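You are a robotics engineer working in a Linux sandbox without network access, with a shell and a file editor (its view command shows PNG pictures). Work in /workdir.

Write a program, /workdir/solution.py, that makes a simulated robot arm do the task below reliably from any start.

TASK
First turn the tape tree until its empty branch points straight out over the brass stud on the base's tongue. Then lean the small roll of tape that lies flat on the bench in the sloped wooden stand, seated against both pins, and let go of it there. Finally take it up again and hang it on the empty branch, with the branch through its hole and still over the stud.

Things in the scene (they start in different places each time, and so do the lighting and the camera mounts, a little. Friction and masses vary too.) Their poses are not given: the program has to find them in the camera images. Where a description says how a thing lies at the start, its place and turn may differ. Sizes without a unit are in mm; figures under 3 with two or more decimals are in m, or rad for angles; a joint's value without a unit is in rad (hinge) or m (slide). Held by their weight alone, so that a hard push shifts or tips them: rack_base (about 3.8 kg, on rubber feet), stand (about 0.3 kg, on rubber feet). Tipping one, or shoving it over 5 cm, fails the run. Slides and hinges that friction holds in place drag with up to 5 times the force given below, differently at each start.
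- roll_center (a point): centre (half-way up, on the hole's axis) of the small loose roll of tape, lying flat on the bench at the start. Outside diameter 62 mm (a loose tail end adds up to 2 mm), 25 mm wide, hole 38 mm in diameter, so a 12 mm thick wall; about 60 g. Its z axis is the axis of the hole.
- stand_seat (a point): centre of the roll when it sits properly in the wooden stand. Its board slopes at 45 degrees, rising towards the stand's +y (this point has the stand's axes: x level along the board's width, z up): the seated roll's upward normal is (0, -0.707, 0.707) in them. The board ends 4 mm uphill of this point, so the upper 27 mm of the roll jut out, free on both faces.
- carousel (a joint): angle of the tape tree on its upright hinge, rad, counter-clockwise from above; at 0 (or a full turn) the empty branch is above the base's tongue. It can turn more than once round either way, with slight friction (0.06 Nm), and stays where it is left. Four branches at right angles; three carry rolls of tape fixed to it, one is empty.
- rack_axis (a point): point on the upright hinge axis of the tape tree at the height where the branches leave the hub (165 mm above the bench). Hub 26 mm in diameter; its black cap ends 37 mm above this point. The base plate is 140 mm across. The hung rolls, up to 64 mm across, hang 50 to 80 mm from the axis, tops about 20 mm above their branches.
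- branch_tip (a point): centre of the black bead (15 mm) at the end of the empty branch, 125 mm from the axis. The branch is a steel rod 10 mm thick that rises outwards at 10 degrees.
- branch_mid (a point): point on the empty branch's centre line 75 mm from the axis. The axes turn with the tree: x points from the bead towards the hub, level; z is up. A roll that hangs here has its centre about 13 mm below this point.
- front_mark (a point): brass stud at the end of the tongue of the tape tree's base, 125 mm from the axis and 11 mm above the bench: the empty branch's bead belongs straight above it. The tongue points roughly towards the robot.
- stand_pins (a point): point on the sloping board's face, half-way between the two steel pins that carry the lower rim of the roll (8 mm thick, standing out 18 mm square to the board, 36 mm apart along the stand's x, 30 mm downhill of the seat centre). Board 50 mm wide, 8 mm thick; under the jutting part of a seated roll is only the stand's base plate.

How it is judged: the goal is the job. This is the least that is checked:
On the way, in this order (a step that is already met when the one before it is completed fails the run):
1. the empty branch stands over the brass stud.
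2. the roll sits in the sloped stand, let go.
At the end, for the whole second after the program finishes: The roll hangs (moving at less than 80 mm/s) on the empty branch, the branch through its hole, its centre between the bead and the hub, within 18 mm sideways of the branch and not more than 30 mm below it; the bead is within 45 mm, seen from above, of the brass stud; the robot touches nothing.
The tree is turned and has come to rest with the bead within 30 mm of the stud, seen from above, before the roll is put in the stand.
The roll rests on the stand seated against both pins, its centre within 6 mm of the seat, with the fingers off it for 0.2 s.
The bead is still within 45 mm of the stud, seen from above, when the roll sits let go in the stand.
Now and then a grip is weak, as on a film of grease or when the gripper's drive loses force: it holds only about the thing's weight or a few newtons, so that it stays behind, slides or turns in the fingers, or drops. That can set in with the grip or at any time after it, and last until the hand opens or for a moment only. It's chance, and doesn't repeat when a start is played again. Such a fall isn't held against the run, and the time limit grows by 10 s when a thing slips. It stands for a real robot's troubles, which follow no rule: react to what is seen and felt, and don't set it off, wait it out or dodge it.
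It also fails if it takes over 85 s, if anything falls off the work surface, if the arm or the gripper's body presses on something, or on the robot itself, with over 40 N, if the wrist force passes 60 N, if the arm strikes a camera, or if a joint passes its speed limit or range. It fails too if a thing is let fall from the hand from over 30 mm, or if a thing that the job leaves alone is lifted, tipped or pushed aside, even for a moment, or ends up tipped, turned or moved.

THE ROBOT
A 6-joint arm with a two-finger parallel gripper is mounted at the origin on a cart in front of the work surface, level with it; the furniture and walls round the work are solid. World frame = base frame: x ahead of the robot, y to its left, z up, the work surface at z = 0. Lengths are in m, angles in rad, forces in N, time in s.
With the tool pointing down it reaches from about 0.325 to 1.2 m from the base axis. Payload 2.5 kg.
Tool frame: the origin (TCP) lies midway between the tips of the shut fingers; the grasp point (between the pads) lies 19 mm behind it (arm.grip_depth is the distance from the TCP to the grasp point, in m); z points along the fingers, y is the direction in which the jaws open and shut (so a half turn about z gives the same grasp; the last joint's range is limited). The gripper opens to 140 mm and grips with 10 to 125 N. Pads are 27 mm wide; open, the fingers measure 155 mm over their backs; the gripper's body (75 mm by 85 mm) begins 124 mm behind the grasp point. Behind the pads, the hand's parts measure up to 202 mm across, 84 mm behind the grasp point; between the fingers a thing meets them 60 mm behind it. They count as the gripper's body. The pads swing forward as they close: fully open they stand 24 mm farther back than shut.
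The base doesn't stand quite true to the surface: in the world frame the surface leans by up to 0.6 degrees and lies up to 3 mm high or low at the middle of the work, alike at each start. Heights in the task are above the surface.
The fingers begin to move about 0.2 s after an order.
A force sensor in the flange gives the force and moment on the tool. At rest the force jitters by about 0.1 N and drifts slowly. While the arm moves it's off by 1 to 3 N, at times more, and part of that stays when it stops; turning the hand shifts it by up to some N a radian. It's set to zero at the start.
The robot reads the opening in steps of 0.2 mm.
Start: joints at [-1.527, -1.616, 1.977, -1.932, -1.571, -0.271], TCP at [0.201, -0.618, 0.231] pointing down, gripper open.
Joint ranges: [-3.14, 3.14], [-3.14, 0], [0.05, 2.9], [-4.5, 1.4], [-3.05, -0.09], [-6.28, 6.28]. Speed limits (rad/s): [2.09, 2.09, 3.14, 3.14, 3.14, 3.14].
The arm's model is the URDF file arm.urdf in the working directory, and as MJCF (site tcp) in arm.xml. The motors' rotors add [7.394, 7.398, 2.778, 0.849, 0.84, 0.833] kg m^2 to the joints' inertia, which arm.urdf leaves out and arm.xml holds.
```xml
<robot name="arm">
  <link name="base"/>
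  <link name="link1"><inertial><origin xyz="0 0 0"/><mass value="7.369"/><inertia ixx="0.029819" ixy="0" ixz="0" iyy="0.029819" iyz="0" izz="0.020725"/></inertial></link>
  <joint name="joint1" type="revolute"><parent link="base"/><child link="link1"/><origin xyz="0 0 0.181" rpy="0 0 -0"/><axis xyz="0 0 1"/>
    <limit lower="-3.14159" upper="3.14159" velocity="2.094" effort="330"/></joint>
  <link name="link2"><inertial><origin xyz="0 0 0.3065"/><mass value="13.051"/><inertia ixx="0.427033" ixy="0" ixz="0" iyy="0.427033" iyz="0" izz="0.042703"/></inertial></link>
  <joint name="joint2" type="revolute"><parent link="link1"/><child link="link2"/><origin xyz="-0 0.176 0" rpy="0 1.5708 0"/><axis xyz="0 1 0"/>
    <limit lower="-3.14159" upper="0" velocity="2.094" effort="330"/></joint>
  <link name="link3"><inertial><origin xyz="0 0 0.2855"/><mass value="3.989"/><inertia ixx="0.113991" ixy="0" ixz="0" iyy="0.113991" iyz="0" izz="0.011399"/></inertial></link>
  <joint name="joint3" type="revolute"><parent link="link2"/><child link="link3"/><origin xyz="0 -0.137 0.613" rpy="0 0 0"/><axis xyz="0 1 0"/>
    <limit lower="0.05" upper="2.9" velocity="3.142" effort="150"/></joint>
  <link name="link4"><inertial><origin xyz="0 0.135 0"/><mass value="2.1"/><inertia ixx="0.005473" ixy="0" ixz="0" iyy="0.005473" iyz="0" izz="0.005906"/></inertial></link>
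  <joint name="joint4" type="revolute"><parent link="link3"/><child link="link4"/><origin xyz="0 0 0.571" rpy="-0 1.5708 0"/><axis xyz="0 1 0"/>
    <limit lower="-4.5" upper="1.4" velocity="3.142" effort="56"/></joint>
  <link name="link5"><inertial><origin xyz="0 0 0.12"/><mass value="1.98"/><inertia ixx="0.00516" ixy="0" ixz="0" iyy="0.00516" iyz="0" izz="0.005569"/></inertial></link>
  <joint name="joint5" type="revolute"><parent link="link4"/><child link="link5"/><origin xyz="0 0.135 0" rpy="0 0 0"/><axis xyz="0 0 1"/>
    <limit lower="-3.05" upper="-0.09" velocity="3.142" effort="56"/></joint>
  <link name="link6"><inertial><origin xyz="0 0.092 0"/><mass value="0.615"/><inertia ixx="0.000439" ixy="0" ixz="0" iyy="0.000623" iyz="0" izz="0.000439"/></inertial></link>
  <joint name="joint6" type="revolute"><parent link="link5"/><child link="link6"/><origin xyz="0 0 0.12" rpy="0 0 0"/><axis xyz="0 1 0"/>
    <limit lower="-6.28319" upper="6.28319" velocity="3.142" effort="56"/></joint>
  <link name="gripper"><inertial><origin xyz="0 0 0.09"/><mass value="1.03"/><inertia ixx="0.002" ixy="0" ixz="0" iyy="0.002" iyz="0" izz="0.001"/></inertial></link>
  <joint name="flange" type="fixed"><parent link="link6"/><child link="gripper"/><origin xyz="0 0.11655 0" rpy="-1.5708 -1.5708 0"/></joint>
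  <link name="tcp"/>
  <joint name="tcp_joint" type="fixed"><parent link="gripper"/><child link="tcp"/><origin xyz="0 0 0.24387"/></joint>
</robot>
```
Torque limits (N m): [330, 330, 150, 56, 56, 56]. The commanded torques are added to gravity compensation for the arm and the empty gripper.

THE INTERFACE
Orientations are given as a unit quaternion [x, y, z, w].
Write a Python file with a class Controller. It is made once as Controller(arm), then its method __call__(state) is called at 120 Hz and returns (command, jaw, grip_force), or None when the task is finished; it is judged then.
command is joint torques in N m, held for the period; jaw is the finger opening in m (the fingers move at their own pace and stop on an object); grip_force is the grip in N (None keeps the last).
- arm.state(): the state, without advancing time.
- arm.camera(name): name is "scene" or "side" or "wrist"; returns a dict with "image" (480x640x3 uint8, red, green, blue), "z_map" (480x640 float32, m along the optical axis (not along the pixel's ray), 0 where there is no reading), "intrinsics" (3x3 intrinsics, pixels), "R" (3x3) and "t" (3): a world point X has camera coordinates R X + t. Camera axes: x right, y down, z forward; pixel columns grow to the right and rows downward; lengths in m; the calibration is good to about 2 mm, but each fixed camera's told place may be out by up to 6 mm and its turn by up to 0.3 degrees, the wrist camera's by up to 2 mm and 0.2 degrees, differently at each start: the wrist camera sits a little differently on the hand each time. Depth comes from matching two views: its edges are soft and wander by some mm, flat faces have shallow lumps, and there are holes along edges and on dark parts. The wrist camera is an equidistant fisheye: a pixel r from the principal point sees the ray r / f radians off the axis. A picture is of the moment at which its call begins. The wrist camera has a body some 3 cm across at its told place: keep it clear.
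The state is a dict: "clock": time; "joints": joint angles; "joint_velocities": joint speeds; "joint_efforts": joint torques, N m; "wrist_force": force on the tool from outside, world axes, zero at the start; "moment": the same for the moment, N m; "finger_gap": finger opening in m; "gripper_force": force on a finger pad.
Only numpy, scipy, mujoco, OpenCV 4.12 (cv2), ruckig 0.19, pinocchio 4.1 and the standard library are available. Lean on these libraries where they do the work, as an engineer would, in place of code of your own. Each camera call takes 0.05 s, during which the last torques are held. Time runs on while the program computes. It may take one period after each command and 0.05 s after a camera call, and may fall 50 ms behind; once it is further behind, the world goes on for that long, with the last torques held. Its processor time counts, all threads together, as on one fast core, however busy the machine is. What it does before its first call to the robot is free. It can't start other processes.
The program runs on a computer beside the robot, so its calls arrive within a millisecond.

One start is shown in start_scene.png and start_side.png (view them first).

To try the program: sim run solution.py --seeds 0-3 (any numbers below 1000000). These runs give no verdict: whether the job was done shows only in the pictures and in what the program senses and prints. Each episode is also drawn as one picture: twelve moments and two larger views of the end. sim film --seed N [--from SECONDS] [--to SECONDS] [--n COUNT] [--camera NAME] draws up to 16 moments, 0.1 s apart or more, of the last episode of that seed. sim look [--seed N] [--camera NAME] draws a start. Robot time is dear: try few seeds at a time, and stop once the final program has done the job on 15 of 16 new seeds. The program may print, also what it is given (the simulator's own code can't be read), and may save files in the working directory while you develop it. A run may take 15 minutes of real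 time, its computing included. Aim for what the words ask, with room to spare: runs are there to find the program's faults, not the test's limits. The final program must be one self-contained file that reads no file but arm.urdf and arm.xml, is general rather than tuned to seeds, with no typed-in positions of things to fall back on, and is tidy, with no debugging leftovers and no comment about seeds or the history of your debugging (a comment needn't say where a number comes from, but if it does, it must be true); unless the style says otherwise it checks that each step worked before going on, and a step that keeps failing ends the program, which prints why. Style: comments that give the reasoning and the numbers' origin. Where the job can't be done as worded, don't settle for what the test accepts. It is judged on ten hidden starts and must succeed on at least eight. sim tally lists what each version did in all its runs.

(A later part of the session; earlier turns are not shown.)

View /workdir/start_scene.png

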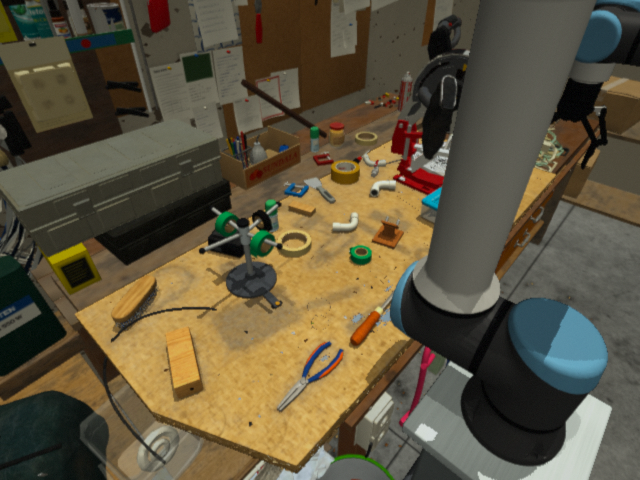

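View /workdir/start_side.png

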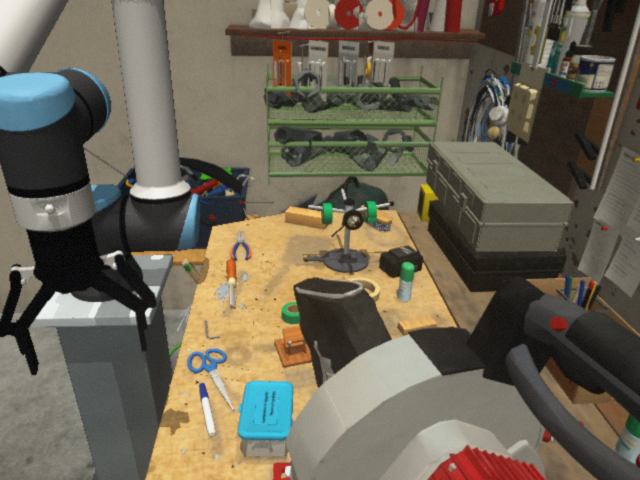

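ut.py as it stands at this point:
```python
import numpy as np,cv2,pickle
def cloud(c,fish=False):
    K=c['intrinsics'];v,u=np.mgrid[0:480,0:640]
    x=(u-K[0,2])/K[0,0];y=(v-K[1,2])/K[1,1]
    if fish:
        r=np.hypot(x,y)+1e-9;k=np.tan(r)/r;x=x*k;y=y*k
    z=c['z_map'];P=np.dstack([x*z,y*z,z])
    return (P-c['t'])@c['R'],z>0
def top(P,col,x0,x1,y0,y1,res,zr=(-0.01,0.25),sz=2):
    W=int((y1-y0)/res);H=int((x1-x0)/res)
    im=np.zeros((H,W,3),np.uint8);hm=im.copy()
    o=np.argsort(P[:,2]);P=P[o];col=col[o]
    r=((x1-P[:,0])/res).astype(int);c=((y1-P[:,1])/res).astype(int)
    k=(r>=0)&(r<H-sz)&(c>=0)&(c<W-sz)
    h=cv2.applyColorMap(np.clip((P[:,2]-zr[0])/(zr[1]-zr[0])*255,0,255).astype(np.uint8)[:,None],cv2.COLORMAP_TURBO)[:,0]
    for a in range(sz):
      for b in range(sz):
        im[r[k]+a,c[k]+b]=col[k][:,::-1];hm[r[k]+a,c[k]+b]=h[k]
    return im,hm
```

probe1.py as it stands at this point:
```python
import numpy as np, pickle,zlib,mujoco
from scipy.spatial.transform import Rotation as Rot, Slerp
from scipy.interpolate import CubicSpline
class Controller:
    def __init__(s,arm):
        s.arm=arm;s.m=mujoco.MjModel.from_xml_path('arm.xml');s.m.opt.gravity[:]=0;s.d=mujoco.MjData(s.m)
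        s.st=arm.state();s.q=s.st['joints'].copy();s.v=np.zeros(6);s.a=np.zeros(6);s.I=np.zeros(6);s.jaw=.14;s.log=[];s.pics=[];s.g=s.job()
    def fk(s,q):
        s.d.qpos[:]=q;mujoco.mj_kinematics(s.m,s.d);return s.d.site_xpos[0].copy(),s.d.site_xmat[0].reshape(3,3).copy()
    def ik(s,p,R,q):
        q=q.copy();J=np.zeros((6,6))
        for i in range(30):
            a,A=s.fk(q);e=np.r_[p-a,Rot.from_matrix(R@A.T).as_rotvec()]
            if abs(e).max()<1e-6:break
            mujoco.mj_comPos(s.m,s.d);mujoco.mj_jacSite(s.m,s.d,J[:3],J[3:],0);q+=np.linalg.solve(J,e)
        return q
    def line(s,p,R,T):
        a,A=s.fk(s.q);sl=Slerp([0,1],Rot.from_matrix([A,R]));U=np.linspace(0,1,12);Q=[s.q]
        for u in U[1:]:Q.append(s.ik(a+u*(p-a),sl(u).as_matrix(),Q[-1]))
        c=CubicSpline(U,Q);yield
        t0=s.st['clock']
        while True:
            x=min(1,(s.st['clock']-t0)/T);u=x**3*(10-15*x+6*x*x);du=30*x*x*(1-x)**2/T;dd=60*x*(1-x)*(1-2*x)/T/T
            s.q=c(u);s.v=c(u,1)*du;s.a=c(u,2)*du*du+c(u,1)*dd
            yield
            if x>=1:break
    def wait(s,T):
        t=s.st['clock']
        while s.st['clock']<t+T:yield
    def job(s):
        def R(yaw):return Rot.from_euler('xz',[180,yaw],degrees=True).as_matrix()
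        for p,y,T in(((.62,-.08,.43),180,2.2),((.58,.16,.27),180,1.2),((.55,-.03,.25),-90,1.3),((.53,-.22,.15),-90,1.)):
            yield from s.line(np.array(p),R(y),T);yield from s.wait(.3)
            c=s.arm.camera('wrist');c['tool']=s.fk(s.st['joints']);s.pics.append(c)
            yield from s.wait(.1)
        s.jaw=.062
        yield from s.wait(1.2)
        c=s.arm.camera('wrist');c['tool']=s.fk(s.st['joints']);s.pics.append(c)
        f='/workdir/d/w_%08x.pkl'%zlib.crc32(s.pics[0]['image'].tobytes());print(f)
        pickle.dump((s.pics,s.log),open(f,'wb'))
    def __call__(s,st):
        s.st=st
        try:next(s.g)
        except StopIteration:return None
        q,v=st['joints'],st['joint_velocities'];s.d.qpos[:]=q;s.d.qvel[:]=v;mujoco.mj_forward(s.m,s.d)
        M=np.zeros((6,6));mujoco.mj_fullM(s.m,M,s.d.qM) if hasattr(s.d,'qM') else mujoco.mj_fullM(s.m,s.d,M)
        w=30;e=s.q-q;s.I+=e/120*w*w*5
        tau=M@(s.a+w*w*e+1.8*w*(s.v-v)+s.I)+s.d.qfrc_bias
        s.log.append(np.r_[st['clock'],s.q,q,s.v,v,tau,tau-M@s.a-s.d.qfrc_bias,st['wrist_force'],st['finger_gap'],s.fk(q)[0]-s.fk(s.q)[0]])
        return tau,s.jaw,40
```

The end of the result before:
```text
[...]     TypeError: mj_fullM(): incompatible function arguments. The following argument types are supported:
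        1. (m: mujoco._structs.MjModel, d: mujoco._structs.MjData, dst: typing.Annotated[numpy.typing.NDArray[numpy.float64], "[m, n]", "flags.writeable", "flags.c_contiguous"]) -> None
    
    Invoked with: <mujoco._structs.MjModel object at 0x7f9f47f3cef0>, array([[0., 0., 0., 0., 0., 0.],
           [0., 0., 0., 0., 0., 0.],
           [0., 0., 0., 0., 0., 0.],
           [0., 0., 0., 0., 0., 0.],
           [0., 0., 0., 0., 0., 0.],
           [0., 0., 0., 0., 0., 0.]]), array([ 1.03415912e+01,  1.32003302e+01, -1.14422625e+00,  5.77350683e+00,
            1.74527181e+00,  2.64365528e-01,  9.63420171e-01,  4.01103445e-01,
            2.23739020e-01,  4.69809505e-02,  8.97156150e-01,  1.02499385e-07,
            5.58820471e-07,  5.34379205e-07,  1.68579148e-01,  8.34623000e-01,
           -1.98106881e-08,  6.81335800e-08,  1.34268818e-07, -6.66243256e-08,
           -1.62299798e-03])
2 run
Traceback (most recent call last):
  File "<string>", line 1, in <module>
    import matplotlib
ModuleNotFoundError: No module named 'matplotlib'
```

```bash
cd /workdir; sed -i "s/mujoco.mj_fullM(s.m,M,s.d.qM) if hasattr(s.d,'qM') else //" probe1.py;  sim run probe1.py --seeds 0-1 | tee log0;  grep -o '/workdir/d.*pkl' log0 | awk '{system("mv "$1" d/w"NR-1".pkl")}'
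python3 -c "
from ut import *
np.set_printoptions(precision=2,suppress=True,linewidth=200)
for s in (0,1):
  p,L=pickle.load(open(f'd/w{s}.pkl','rb'));L=np.array(L)
  o=[]
  for c in p:
    P,ok=cloud(c,True);h=cv2.applyColorMap(np.clip((P[...,2]+.01)/.22*255,0,255).astype(np.uint8),cv2.COLORMAP_TURBO);h[~ok]=0
    o.append(np.vstack([c['image'][...,::-1],h]))
  cv2.imwrite(f'm{s}.png',np.vstack([np.hstack(o[:3]),np.hstack(o[3:]+[o[0]*0])]))
for r in L[::15]:print('%.2f'%r[0],r[13:19],r[31:37],r[37:40],r[40]*1e3,r[41:]*1e3)
"
```

View /workdir/m0.png

```text
seed 0: ran (9.94 s)
  peaks (forces smoothed over 0.04 s; joint_speed as a share of its limit): {'wrist_N': 2.01, 'joint_speed': 0.88}
  printed:
    /workdir/d/w_9ef2bc7f.pkl
seed 1: ran (9.94 s)
  peaks (forces smoothed over 0.04 s; joint_speed as a share of its limit): {'wrist_N': 2.05, 'joint_speed': 0.88}
  printed:
    /workdir/d/w_c831c5ab.pkl
seed 0 drawn, picture: /workdir/pics/film_17_0.png
seed 1 drawn, picture: /workdir/pics/film_17_1.png
2 run
0.00 [0. 0. 0. 0. 0. 0.] [ 0.2  -0.12  0.43  0.03 -0.09 -0.06] [0. 0. 0.] 140.00799999999998 [0. 0. 0.]
0.12 [ 0.02 -0.03  0.01  0.01  0.    0.09] [-0.25 -0.4   0.04 -0.02 -0.06  0.03] [-0.85 -0.06 -0.26] 140.00799999999998 [-0.    0.01 -0.02]
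0.25 [ 0.09 -0.1   0.05  0.05  0.    0.34] [ 1.85 -2.15 -0.03  0.05 -0.07  0.2 ] [-0.76 -0.8  -1.12] 140.00799999999998 [-0.02 -0.01  0.01]
0.38 [ 0.2  -0.2   0.08  0.11  0.    0.69] [ 0.28 -0.31 -0.16 -0.03  0.01  0.41] [-1.84 -1.56 -1.07] 140.00799999999998 [ 0.01 -0.01  0.01]
0.50 [ 0.32 -0.3   0.11  0.19  0.    1.1 ] [ 1.48 -1.67  0.21  0.07  0.04  0.66] [-1.53 -0.7   0.26] 140.00799999999998 [-0.01 -0.02 -0.01]
0.62 [ 0.48 -0.37  0.1   0.26  0.    1.52] [ 2.56 -0.5   0.59  0.16  0.07  0.8 ] [-1.92 -0.79 -0.57] 140.00799999999998 [-0.02 -0.02 -0.  ]
0.75 [ 0.65 -0.38  0.06  0.33  0.    1.93] [ 3.49 -1.62  0.57  0.18 -0.03  1.01] [-1.66 -0.8  -2.53] 140.00799999999998 [-0.01 -0.03  0.  ]
0.88 [ 0.82 -0.34 -0.03  0.36  0.    2.29] [ 4.5  -1.85 -0.04  0.2  -0.01  1.27] [-2.87 -1.39 -0.33] 140.00799999999998 [-0.04 -0.04  0.01]
1.00 [ 0.98 -0.22 -0.14  0.36  0.    2.55] [ 5.1  -1.59  0.09  0.25  0.05  1.41] [-3.18 -1.85  0.99] 140.00799999999998 [-0.02 -0.05  0.01]
1.12 [ 1.07 -0.07 -0.25  0.32 -0.    2.68] [ 5.16  0.07 -0.17  0.3  -0.04  1.46] [-3.85 -0.6  -0.5 ] 140.00799999999998 [-0.05 -0.03 -0.02]
1.25 [ 1.07  0.08 -0.35  0.26 -0.    2.62] [ 4.84 -0.68 -0.39  0.15 -0.03  1.41] [-3.97 -0.16  0.37] 140.00799999999998 [-0.   -0.02 -0.  ]
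1.38 [ 0.98  0.2  -0.4   0.21 -0.    2.4 ] [ 5.42  0.33 -1.29  0.07  0.02  1.27] [-3.6   1.3   0.51] 140.00799999999998 [-0.06 -0.   -0.02]
1.50 [ 0.82  0.25 -0.41  0.16 -0.    2.04] [ 3.18  2.17 -0.54  0.12  0.    1.22] [-4.51  1.26 -0.37] 140.00799999999998 [-0.03  0.02 -0.03]
1.62 [ 0.62  0.24 -0.37  0.13 -0.    1.6 ] [ 3.34  0.7  -1.32 -0.09 -0.04  0.89] [-5.17  2.24 -0.34] 140.00799999999998 [-0.01  0.03 -0.  ]
1.75 [ 0.43  0.2  -0.29  0.09 -0.    1.13] [ 1.42  1.52 -0.15  0.09  0.04  0.62] [-5.16  2.47 -0.28] 140.00799999999998 [-0.    0.07 -0.02]
1.88 [ 0.25  0.13 -0.18  0.06 -0.    0.68] [ 0.78  1.77 -0.11  0.02  0.11  0.39] [-4.46  2.95  1.06] 140.00799999999998 [0.   0.04 0.01]
2.00 [ 0.11  0.06 -0.08  0.03 -0.    0.3 ] [ 1.52 -1.63 -0.28  0.03  0.05  0.26] [-5.07  2.31  0.28] 140.00799999999998 [0.   0.03 0.01]
2.12 [ 0.02  0.01 -0.02  0.   -0.    0.05] [ 0.02  0.49  0.2   0.02 -0.07  0.07] [-5.61  1.77 -0.04] 140.00799999999998 [ 0.    0.04 -0.  ]
2.25 [ 0.  0. -0.  0. -0.  0.] [-0.72 -0.54 -0.37 -0.12  0.   -0.05] [-6.06  1.46 -0.56] 140.00799999999998 [ 0.    0.04 -0.01]
2.38 [ 0.  0. -0.  0. -0.  0.] [-0.68  0.67  0.5   0.1   0.04 -0.02] [-5.83  1.79 -0.49] 140.00799999999998 [0.02 0.04 0.03]
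2.50 [ 0.  0. -0.  0. -0.  0.] [ 0.45 -1.75 -0.4   0.01  0.05 -0.  ] [-6.04  1.79 -0.42] 140.00799999999998 [0.01 0.   0.01]
2.67 [ 0.01 -0.    0.01 -0.01 -0.    0.01] [-0.18  0.56  0.49 -0.    0.    0.1 ] [-5.61  1.25 -0.11] 140.00799999999998 [ 0.   -0.02  0.02]
2.80 [ 0.12 -0.04  0.14 -0.09 -0.    0.12] [ 0.88 -2.26 -0.46 -0.22  0.1   0.11] [-5.3   0.39  1.27] 140.00799999999998 [-0.02  0.   -0.1 ]
2.92 [ 0.3  -0.09  0.31 -0.22 -0.    0.3 ] [ 0.99 -0.81  0.27 -0.11  0.06  0.15] [-5.69  0.02  1.51] 140.00799999999998 [-0.02  0.02 -0.05]
3.05 [ 0.47 -0.09  0.44 -0.34 -0.    0.47] [ 2.38  0.57  0.2  -0.27 -0.03  0.31] [-5.39 -0.46  0.17] 140.00799999999998 [-0.04  0.02 -0.02]
3.17 [ 0.59 -0.05  0.47 -0.42 -0.    0.59] [ 1.36 -0.19  0.79 -0.22 -0.02  0.35] [-5.17  0.71  0.59] 140.00799999999998 [-0.03 -0.03 -0.  ]
3.30 [ 0.61  0.03  0.41 -0.44 -0.    0.61] [ 2.77 -0.59  0.2  -0.31 -0.02  0.24] [-5.94  2.11 -0.67] 140.00799999999998 [-0.01 -0.03 -0.03]
3.42 [ 0.51  0.08  0.29 -0.38 -0.    0.51] [ 2.66  0.06  0.7  -0.2   0.08  0.23] [-4.78  3.28 -0.46] 140.00799999999998 [ 0.01 -0.05  0.02]
3.55 [ 0.34  0.08  0.17 -0.25 -0.    0.34] [ 2.46  0.74  0.71 -0.12  0.05  0.2 ] [-5.53  3.7  -1.16] 140.00799999999998 [ 0.02 -0.01  0.02]
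3.67 [ 0.14  0.04  0.06 -0.1  -0.    0.14] [ 1.59  0.67  0.45 -0.16  0.05  0.14] [-6.08  3.01 -1.11] 140.00799999999998 [0.02 0.01 0.04]
3.80 [ 0.01  0.    0.   -0.01 -0.    0.01] [ 0.8   0.67  0.32 -0.02 -0.01  0.1 ] [-5.42  2.44 -0.46] 140.00799999999998 [ 0.03  0.01 -0.  ]
3.92 [ 0.  0.  0. -0. -0.  0.] [ 0.39  0.2  -0.15  0.03 -0.02  0.1 ] [-5.47  1.89  0.12] 140.00799999999998 [ 0.01  0.05 -0.04]
4.05 [ 0.  0.  0. -0. -0.  0.] [ 0.14 -0.96 -1.34 -0.07 -0.04  0.01] [-6.01  2.01 -0.22] 140.00799999999998 [-0.01  0.02 -0.03]
4.22 [ 0.  0.  0. -0. -0.  0.] [ 2.08 -3.73 -2.16 -0.17 -0.14  0.08] [-5.32  1.72 -1.23] 140.00799999999998 [-0.01  0.   -0.23]
4.35 [-0.03 -0.01  0.01 -0.    0.   -0.19] [-0.36  0.16  0.79  0.04  0.05 -0.21] [-5.98  2.8   0.26] 140.00799999999998 [0.03 0.02 0.07]
4.47 [-0.15 -0.06  0.06 -0.01  0.   -0.85] [-0.54 -1.   -0.5  -0.11  0.04 -0.38] [-5.26  2.83  0.49] 140.00799999999998 [-0.01 -0.01  0.03]
4.60 [-0.29 -0.11  0.12 -0.01  0.   -1.65] [-0.79 -1.22 -0.59 -0.1   0.04 -0.77] [-4.2   2.43  0.82] 140.00799999999998 [-0.02  0.01 -0.01]
4.72 [-0.42 -0.14  0.15 -0.02  0.   -2.34] [-1.85 -0.69 -0.16 -0.1   0.   -1.12] [-4.23  1.58  0.62] 140.00799999999998 [ 0.01  0.03 -0.01]
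4.85 [-0.5  -0.13  0.16 -0.02  0.   -2.73] [-1.51 -0.69  0.12 -0.    0.02 -1.47] [-3.33  0.72  0.34] 140.00799999999998 [-0.    0.01 -0.01]
4.97 [-0.5  -0.11  0.13 -0.03  0.   -2.72] [-2.33 -0.78  0.64  0.01  0.07 -1.44] [-3.51 -0.59  0.68] 140.00799999999998 [ 0.    0.02 -0.01]
5.10 [-0.43 -0.07  0.09 -0.03  0.   -2.32] [-0.75 -1.91  0.26 -0.07  0.06 -1.21] [-1.91 -0.04 -0.3 ] 140.00799999999998 [ 0.01  0.03 -0.01]
5.22 [-0.3  -0.03  0.06 -0.02  0.   -1.62] [-1.76 -0.14 -0.21 -0.22 -0.09 -0.92] [-1.39 -0.33 -0.  ] 140.00799999999998 [ 0.   -0.01  0.01]
5.35 [-0.15 -0.01  0.02 -0.01  0.   -0.81] [-1.81 -0.66  0.11 -0.12 -0.02 -0.49] [-1.26 -1.8  -0.14] 140.00799999999998 [-0.01  0.01 -0.  ]
5.47 [-0.03 -0.    0.   -0.    0.   -0.16] [ 0.57  0.68  0.26  0.02 -0.14 -0.22] [-1.04 -0.48 -0.27] 140.00799999999998 [ 0.01 -0.01  0.02]
5.60 [-0. -0.  0. -0.  0. -0.] [-0.06  0.44 -0.04 -0.02  0.08  0.05] [-0.9   0.35 -0.12] 140.00799999999998 [-0.   -0.03  0.  ]
5.72 [-0. -0.  0. -0.  0. -0.] [-1.02  0.48 -0.15  0.09 -0.07  0.04] [-1.03  0.26  0.22] 140.00799999999998 [-0.01 -0.02  0.  ]
5.85 [-0. -0.  0. -0.  0. -0.] [ 0.32 -0.38  0.16 -0.02 -0.05  0.02] [-0.95  0.09  0.14] 140.00799999999998 [-0.   -0.02 -0.01]
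6.03 [-0.02  0.    0.01 -0.01  0.   -0.02] [-1.51  1.97  1.    0.1  -0.03 -0.1 ] [-1.06  0.64  0.25] 140.00799999999998 [0.01 0.02 0.02]
6.15 [-0.2   0.02  0.09 -0.11  0.   -0.2 ] [-0.6  -0.19 -0.27 -0.07  0.1  -0.11] [-0.75  2.04  0.98] 140.00799999999998 [0.01 0.01 0.01]
6.28 [-0.44  0.08  0.18 -0.26  0.   -0.44] [-1.57 -0.82  0.63 -0.04  0.06 -0.18] [-0.63  1.65  1.38] 140.00799999999998 [0.   0.   0.01]
6.40 [-0.6   0.17  0.2  -0.37  0.   -0.6 ] [-2.44  0.52 -0.47 -0.2   0.01 -0.37] [-0.71  1.78  0.94] 140.00799999999998 [-0.02  0.03 -0.01]
6.53 [-0.6   0.25  0.16 -0.41  0.   -0.6 ] [-1.8   0.13  0.18 -0.33 -0.01 -0.2 ] [-0.36 -0.7   0.08] 140.00799999999998 [0.01 0.03 0.01]
6.65 [-0.45  0.25  0.09 -0.34  0.   -0.45] [-1.91  2.6   0.28 -0.09 -0.05 -0.28] [-1.08 -1.76 -0.35] 140.00799999999998 [0.   0.01 0.02]
6.78 [-0.24  0.15  0.03 -0.19  0.   -0.24] [-1.41  1.2   0.13 -0.15 -0.05 -0.08] [-1.31 -1.28 -1.11] 140.00799999999998 [-0.01  0.01 -0.01]
6.90 [-0.05  0.03  0.01 -0.04  0.   -0.05] [-0.86  0.57 -0.02 -0.14 -0.08 -0.06] [-0.95 -1.3  -0.69] 140.00799999999998 [ 0.01 -0.    0.04]
7.03 [-0.  0.  0. -0.  0. -0.] [ 0.16  1.22  0.03 -0.03 -0.09 -0.05] [-0.56  0.29  0.6 ] 140.00799999999998 [ 0.04 -0.04  0.04]
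7.15 [-0.  0.  0. -0.  0. -0.] [-0.23  0.18 -0.13 -0.01 -0.01  0.07] [-0.51 -0.13  0.51] 140.00799999999998 [-0.01 -0.05 -0.02]
7.28 [-0.  0.  0. -0.  0. -0.] [-0.1  -0.65  0.05 -0.04 -0.05 -0.  ] [-0.49 -0.27  0.2 ] 140.00799999999998 [ 0.   -0.01 -0.  ]
7.45 [-0.  0.  0. -0.  0. -0.] [-0.02 -0.58  0.03  0.15 -0.07 -0.09] [-0.65 -0.18  0.28] 140.00799999999998 [-0.01 -0.01  0.  ]
7.58 [-0.  0.  0. -0.  0. -0.] [ 0.21  0.69 -0.24  0.01 -0.04  0.05] [-0.8  -0.2   0.43] 140.00799999999998 [ 0.01 -0.04  0.02]
7.70 [-0.  0.  0. -0.  0. -0.] [ 0.6  -0.01 -0.   -0.    0.02 -0.  ] [-0.52 -0.13 -0.09] 115.584 [-0.   -0.   -0.01]
7.83 [-0.  0.  0. -0.  0. -0.] [-0.29 -0.41 -0.04 -0.05 -0.01  0.01] [-0.68  0.12  0.4 ] 84.28 [-0.02  0.   -0.02]
7.95 [-0.  0.  0. -0.  0. -0.] [ 0.45 -0.28 -0.8  -0.03  0.02  0.01] [-0.62 -0.19  0.45] 62.092 [ 0.   -0.    0.01]
8.07 [-0.  0.  0. -0.  0. -0.] [ 0.22  1.1  -0.1  -0.08  0.03  0.  ] [-0.69 -0.1   0.51] 61.92 [-0.01  0.02 -0.01]
8.20 [-0.  0.  0. -0.  0. -0.] [ 0.6  -1.29 -0.01 -0.06 -0.02 -0.08] [-0.44 -0.04  0.37] 61.92 [ 0.01 -0.    0.01]
8.32 [-0.  0.  0. -0.  0. -0.] [-0.28  0.9   0.21  0.01 -0.07 -0.01] [-0.71 -0.1   0.59] 61.92 [-0.   -0.    0.01]
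8.45 [-0.  0.  0. -0.  0. -0.] [-0.53  0.19 -0.03  0.02  0.05 -0.05] [-0.62  0.11  0.27] 61.92 [-0.01  0.   -0.01]
8.57 [-0.  0.  0. -0.  0. -0.] [ 0.   -0.38  0.07 -0.04  0.03 -0.01] [-0.98 -0.46  0.41] 61.92 [-0.01 -0.    0.01]
```

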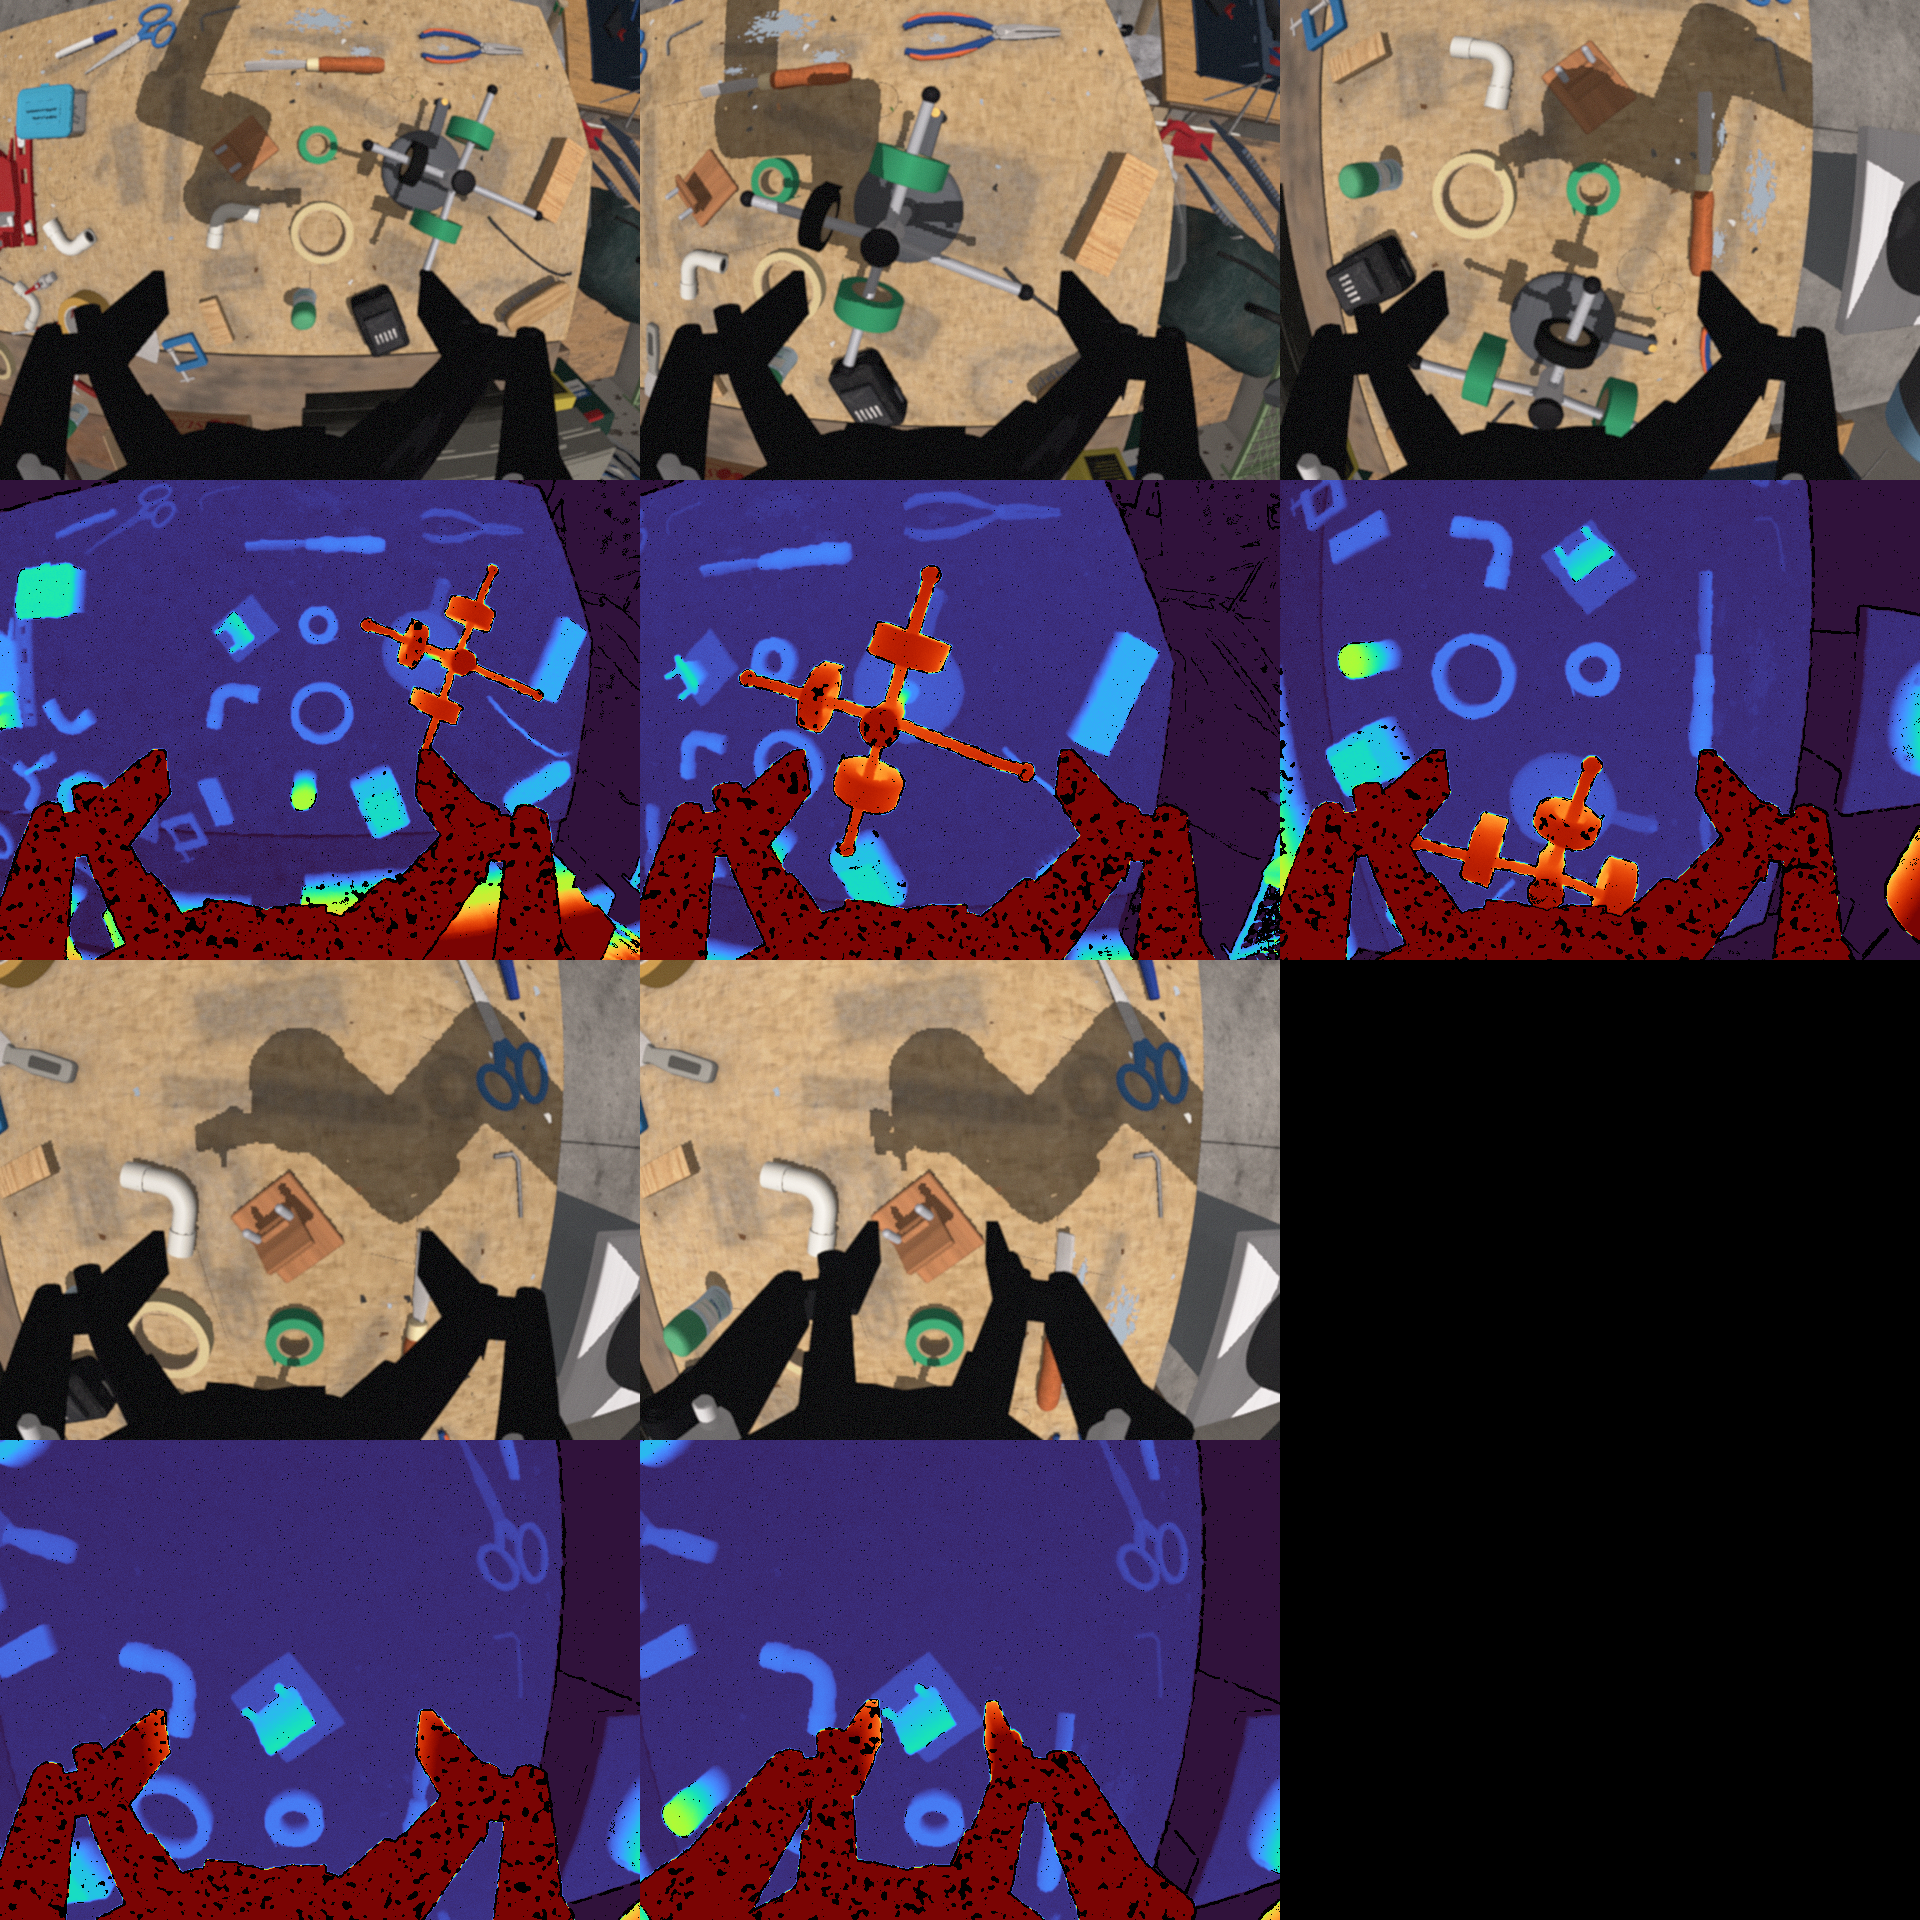

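```bash
cd /workdir; cat >> ut.py <<'E'
def scat(a,b,col,ra,rb,res,grid=.01):
    W=int((ra[1]-ra[0])/res);H=int((rb[1]-rb[0])/res);im=np.full((H,W,3),255,np.uint8)
    for g in np.arange(np.ceil(ra[0]/grid),ra[1]/grid):
        x=int((g*grid-ra[0])/res);cv2.line(im,(x,0),(x,H),(200,200,200) if g else (0,0,255));cv2.putText(im,'%d'%round(g*grid*1e3),(x,10),0,.35,(0,0,0))
    for g in np.arange(np.ceil(rb[0]/grid),rb[1]/grid):
        y=int((rb[1]-g*grid)/res);cv2.line(im,(0,y),(W,y),(200,200,200) if g else (0,0,255));cv2.putText(im,'%d'%round(g*grid*1e3),(0,y),0,.35,(0,0,0))
    x=((a-ra[0])/res).astype(int);y=((rb[1]-b)/res).astype(int);k=(x>=0)&(x<W-1)&(y>=0)&(y<H-1)
    for i in(0,1):
      for j in(0,1): im[y[k]+i,x[k]+j]=col[k][:,::-1]
    return im
E
python3 -c "
from ut import *
np.set_printoptions(precision=4,suppress=True)
p,L=pickle.load(open('d/w0.pkl','rb'))
rows=[]
r=[]
for c in p[3:]:
    P,ok=cloud(c,True);T=(P[ok]-c['tool'][0])@c['tool'][1];col=c['image'][ok]
    r+=[scat(T[:,1],T[:,2],col,(-.11,.11),(-.2,.02),.0004),scat(T[:,0],T[:,2],col,(-.07,.07),(-.2,.02),.0004)]
rows.append(np.hstack(r))
c=p[3];P,ok=cloud(c,True);Q=P[ok];col=c['image'][ok]
k=(np.hypot(Q[:,0]-.54,Q[:,1]+.19)<.075)&(Q[:,2]<.1);Q=Q[k];col=col[k]
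h=Q[(Q[:,2]>.04)];m=h.mean(0);n=np.linalg.svd(h-m,full_matrices=False)[2][2];n*=np.sign(n[2])
for i in range(5):
    g=h[abs((h-m)@n)<.003];m=g.mean(0);n=np.linalg.svd(g-m,full_matrices=False)[2][2];n*=np.sign(n[2])
print(m,n);y=-n*[1,1,0];y/=np.linalg.norm(y);x=np.cross(y,[0,0,1]);S=(Q-m*[1,1,0])@np.array([x,y,[0,0,1]]).T
u=(y+[0,0,1])/2**.5;B=(Q-m)@np.array([x,u,np.cross(x,u)]).T;k=Q[:,2]>.02
r=[scat(S[:,0],S[:,1],col,(-.06,.06),(-.06,.06),.0002),scat(S[:,1],S[:,2],col,(-.06,.06),(-.02,.1),.0002),scat(B[k,0],B[k,1],col[k],(-.06,.06),(-.06,.06),.0002)]
rows.append(np.hstack(r))
rows.append(np.hstack([cv2.resize(p[3]['image'][195:345,210:360,::-1],None,fx=4,fy=4,interpolation=cv2.INTER_CUBIC),cv2.resize(p[2]['image'][110:260,240:390,::-1],None,fx=4,fy=4,interpolation=cv2.INTER_CUBIC),cv2.resize(p[1]['image'][70:220,220:370,::-1],None,fx=4,fy=4,interpolation=cv2.INTER_CUBIC)]))
W=min(r.shape[1] for r in rows);cv2.imwrite('m.png',np.vstack([r[:,:W] for r in rows]))
for s in(0,1):
 p,L=pickle.load(open(f'd/w{s}.pkl','rb'))
 for c in p:
  P,ok=cloud(c,True);Q=P[ok];Q=Q[(abs(Q[:,2])<.008)&(abs(Q[:,0]-.55)<.25)&(abs(Q[:,1])<.45)]
  for i in range(4):
    A=np.c_[Q[:,0]-.55,Q[:,1],np.ones(len(Q))];w=np.linalg.lstsq(A,Q[:,2])[0];e=Q[:,2]-A@w;Q=Q[abs(e)<2.5*e.std()]
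  print(w,e.std())
"
```

View /workdir/m.png

View /workdir/pics/film_17_1.png

```text
[ 0.5444 -0.1827  0.0533] [ 0.3971 -0.5291  0.75  ]
[-0.0027  0.0005 -0.0018] 0.0011506161152074184
[-0.0026  0.0004 -0.0012] 0.0009158329012267483
[-0.0011  0.0039 -0.0015] 0.0008900321376175668
[-0.0009  0.0039 -0.0013] 0.0007584222701734246
[-0.0011  0.004  -0.0013] 0.00077258905140938
[-0.0025  0.0025 -0.0005] 0.0011391884202556306
[-0.0024  0.0024 -0.0007] 0.0009059324449074682
[-0.0032  0.004  -0.0007] 0.0008743065134029784
[-0.003   0.004  -0.0007] 0.0007547372435684686
[-0.0032  0.0042 -0.0007] 0.0007721070140023901
```

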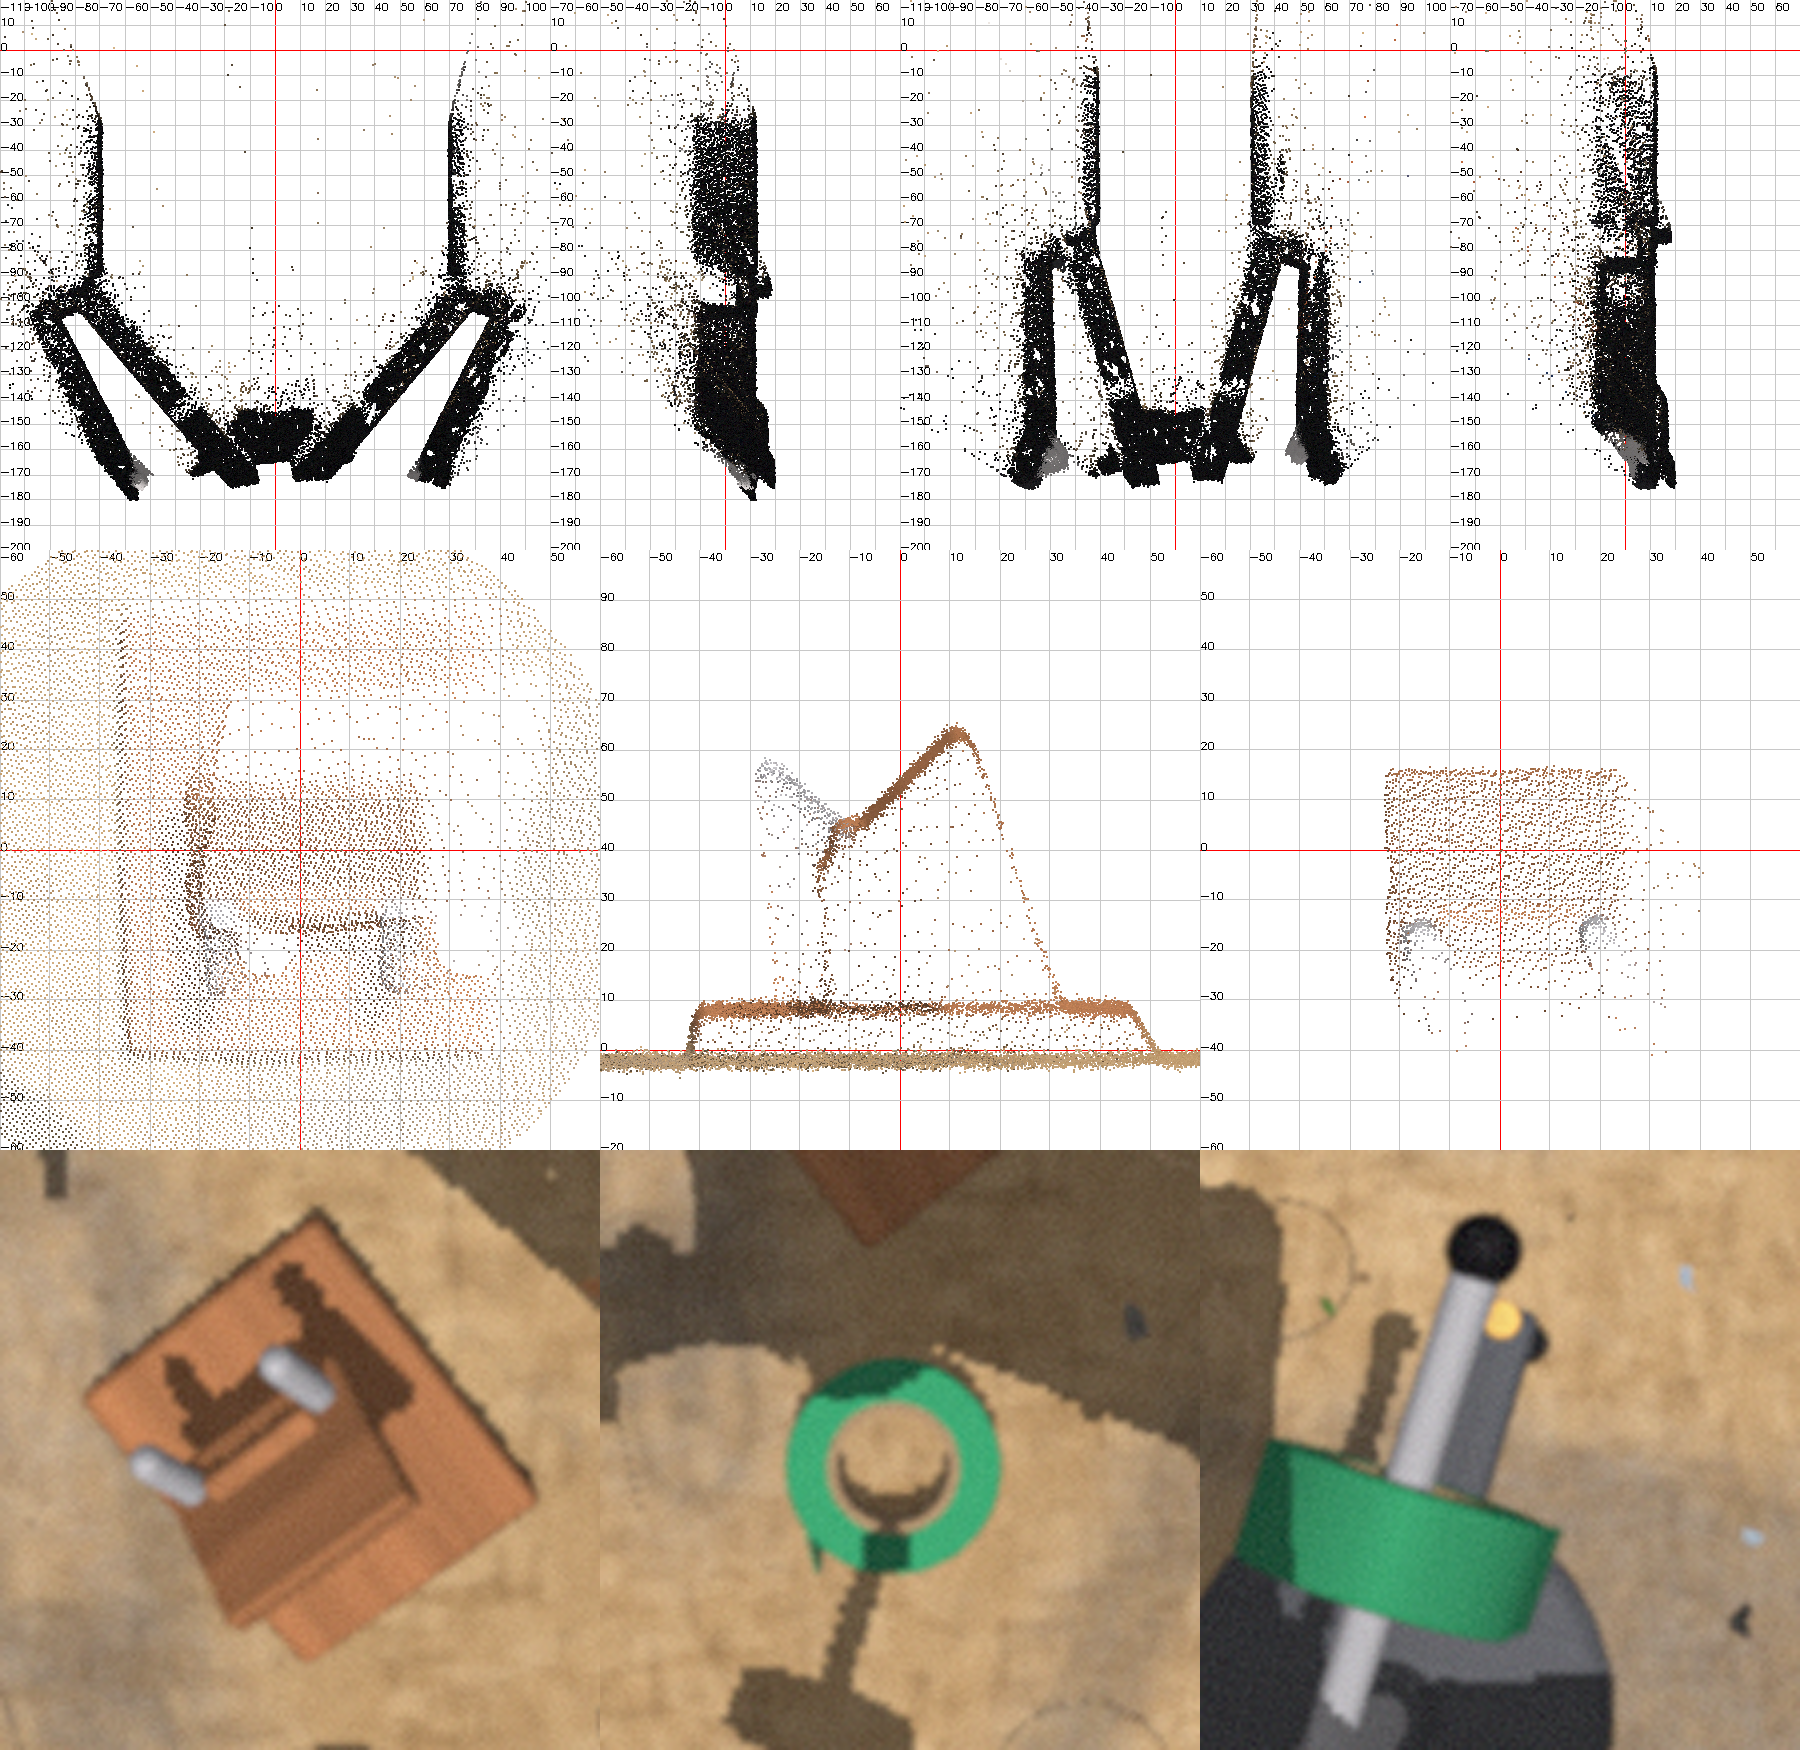

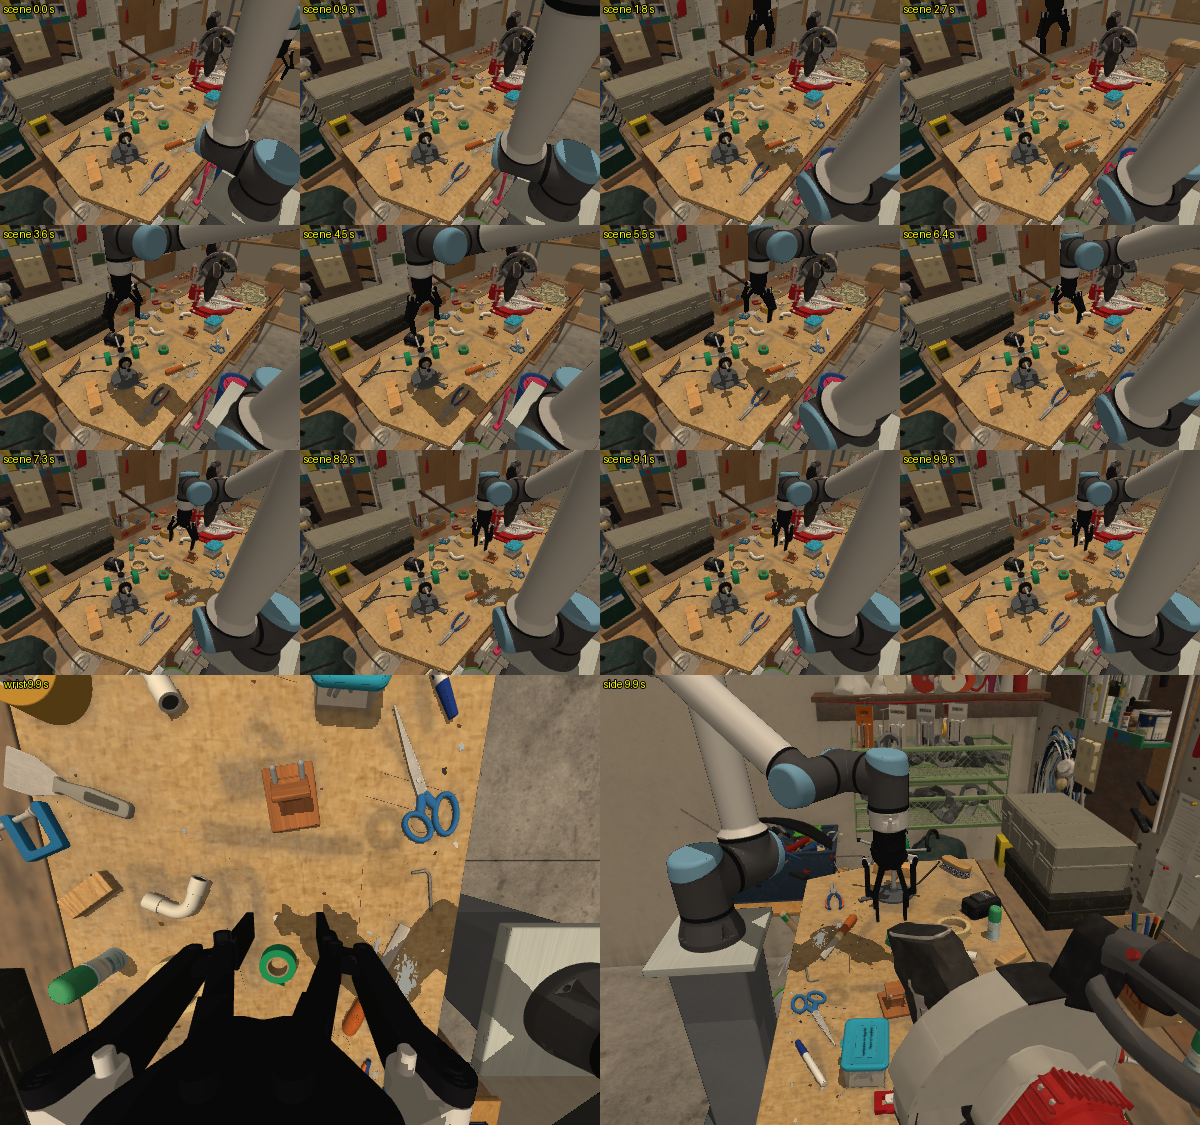

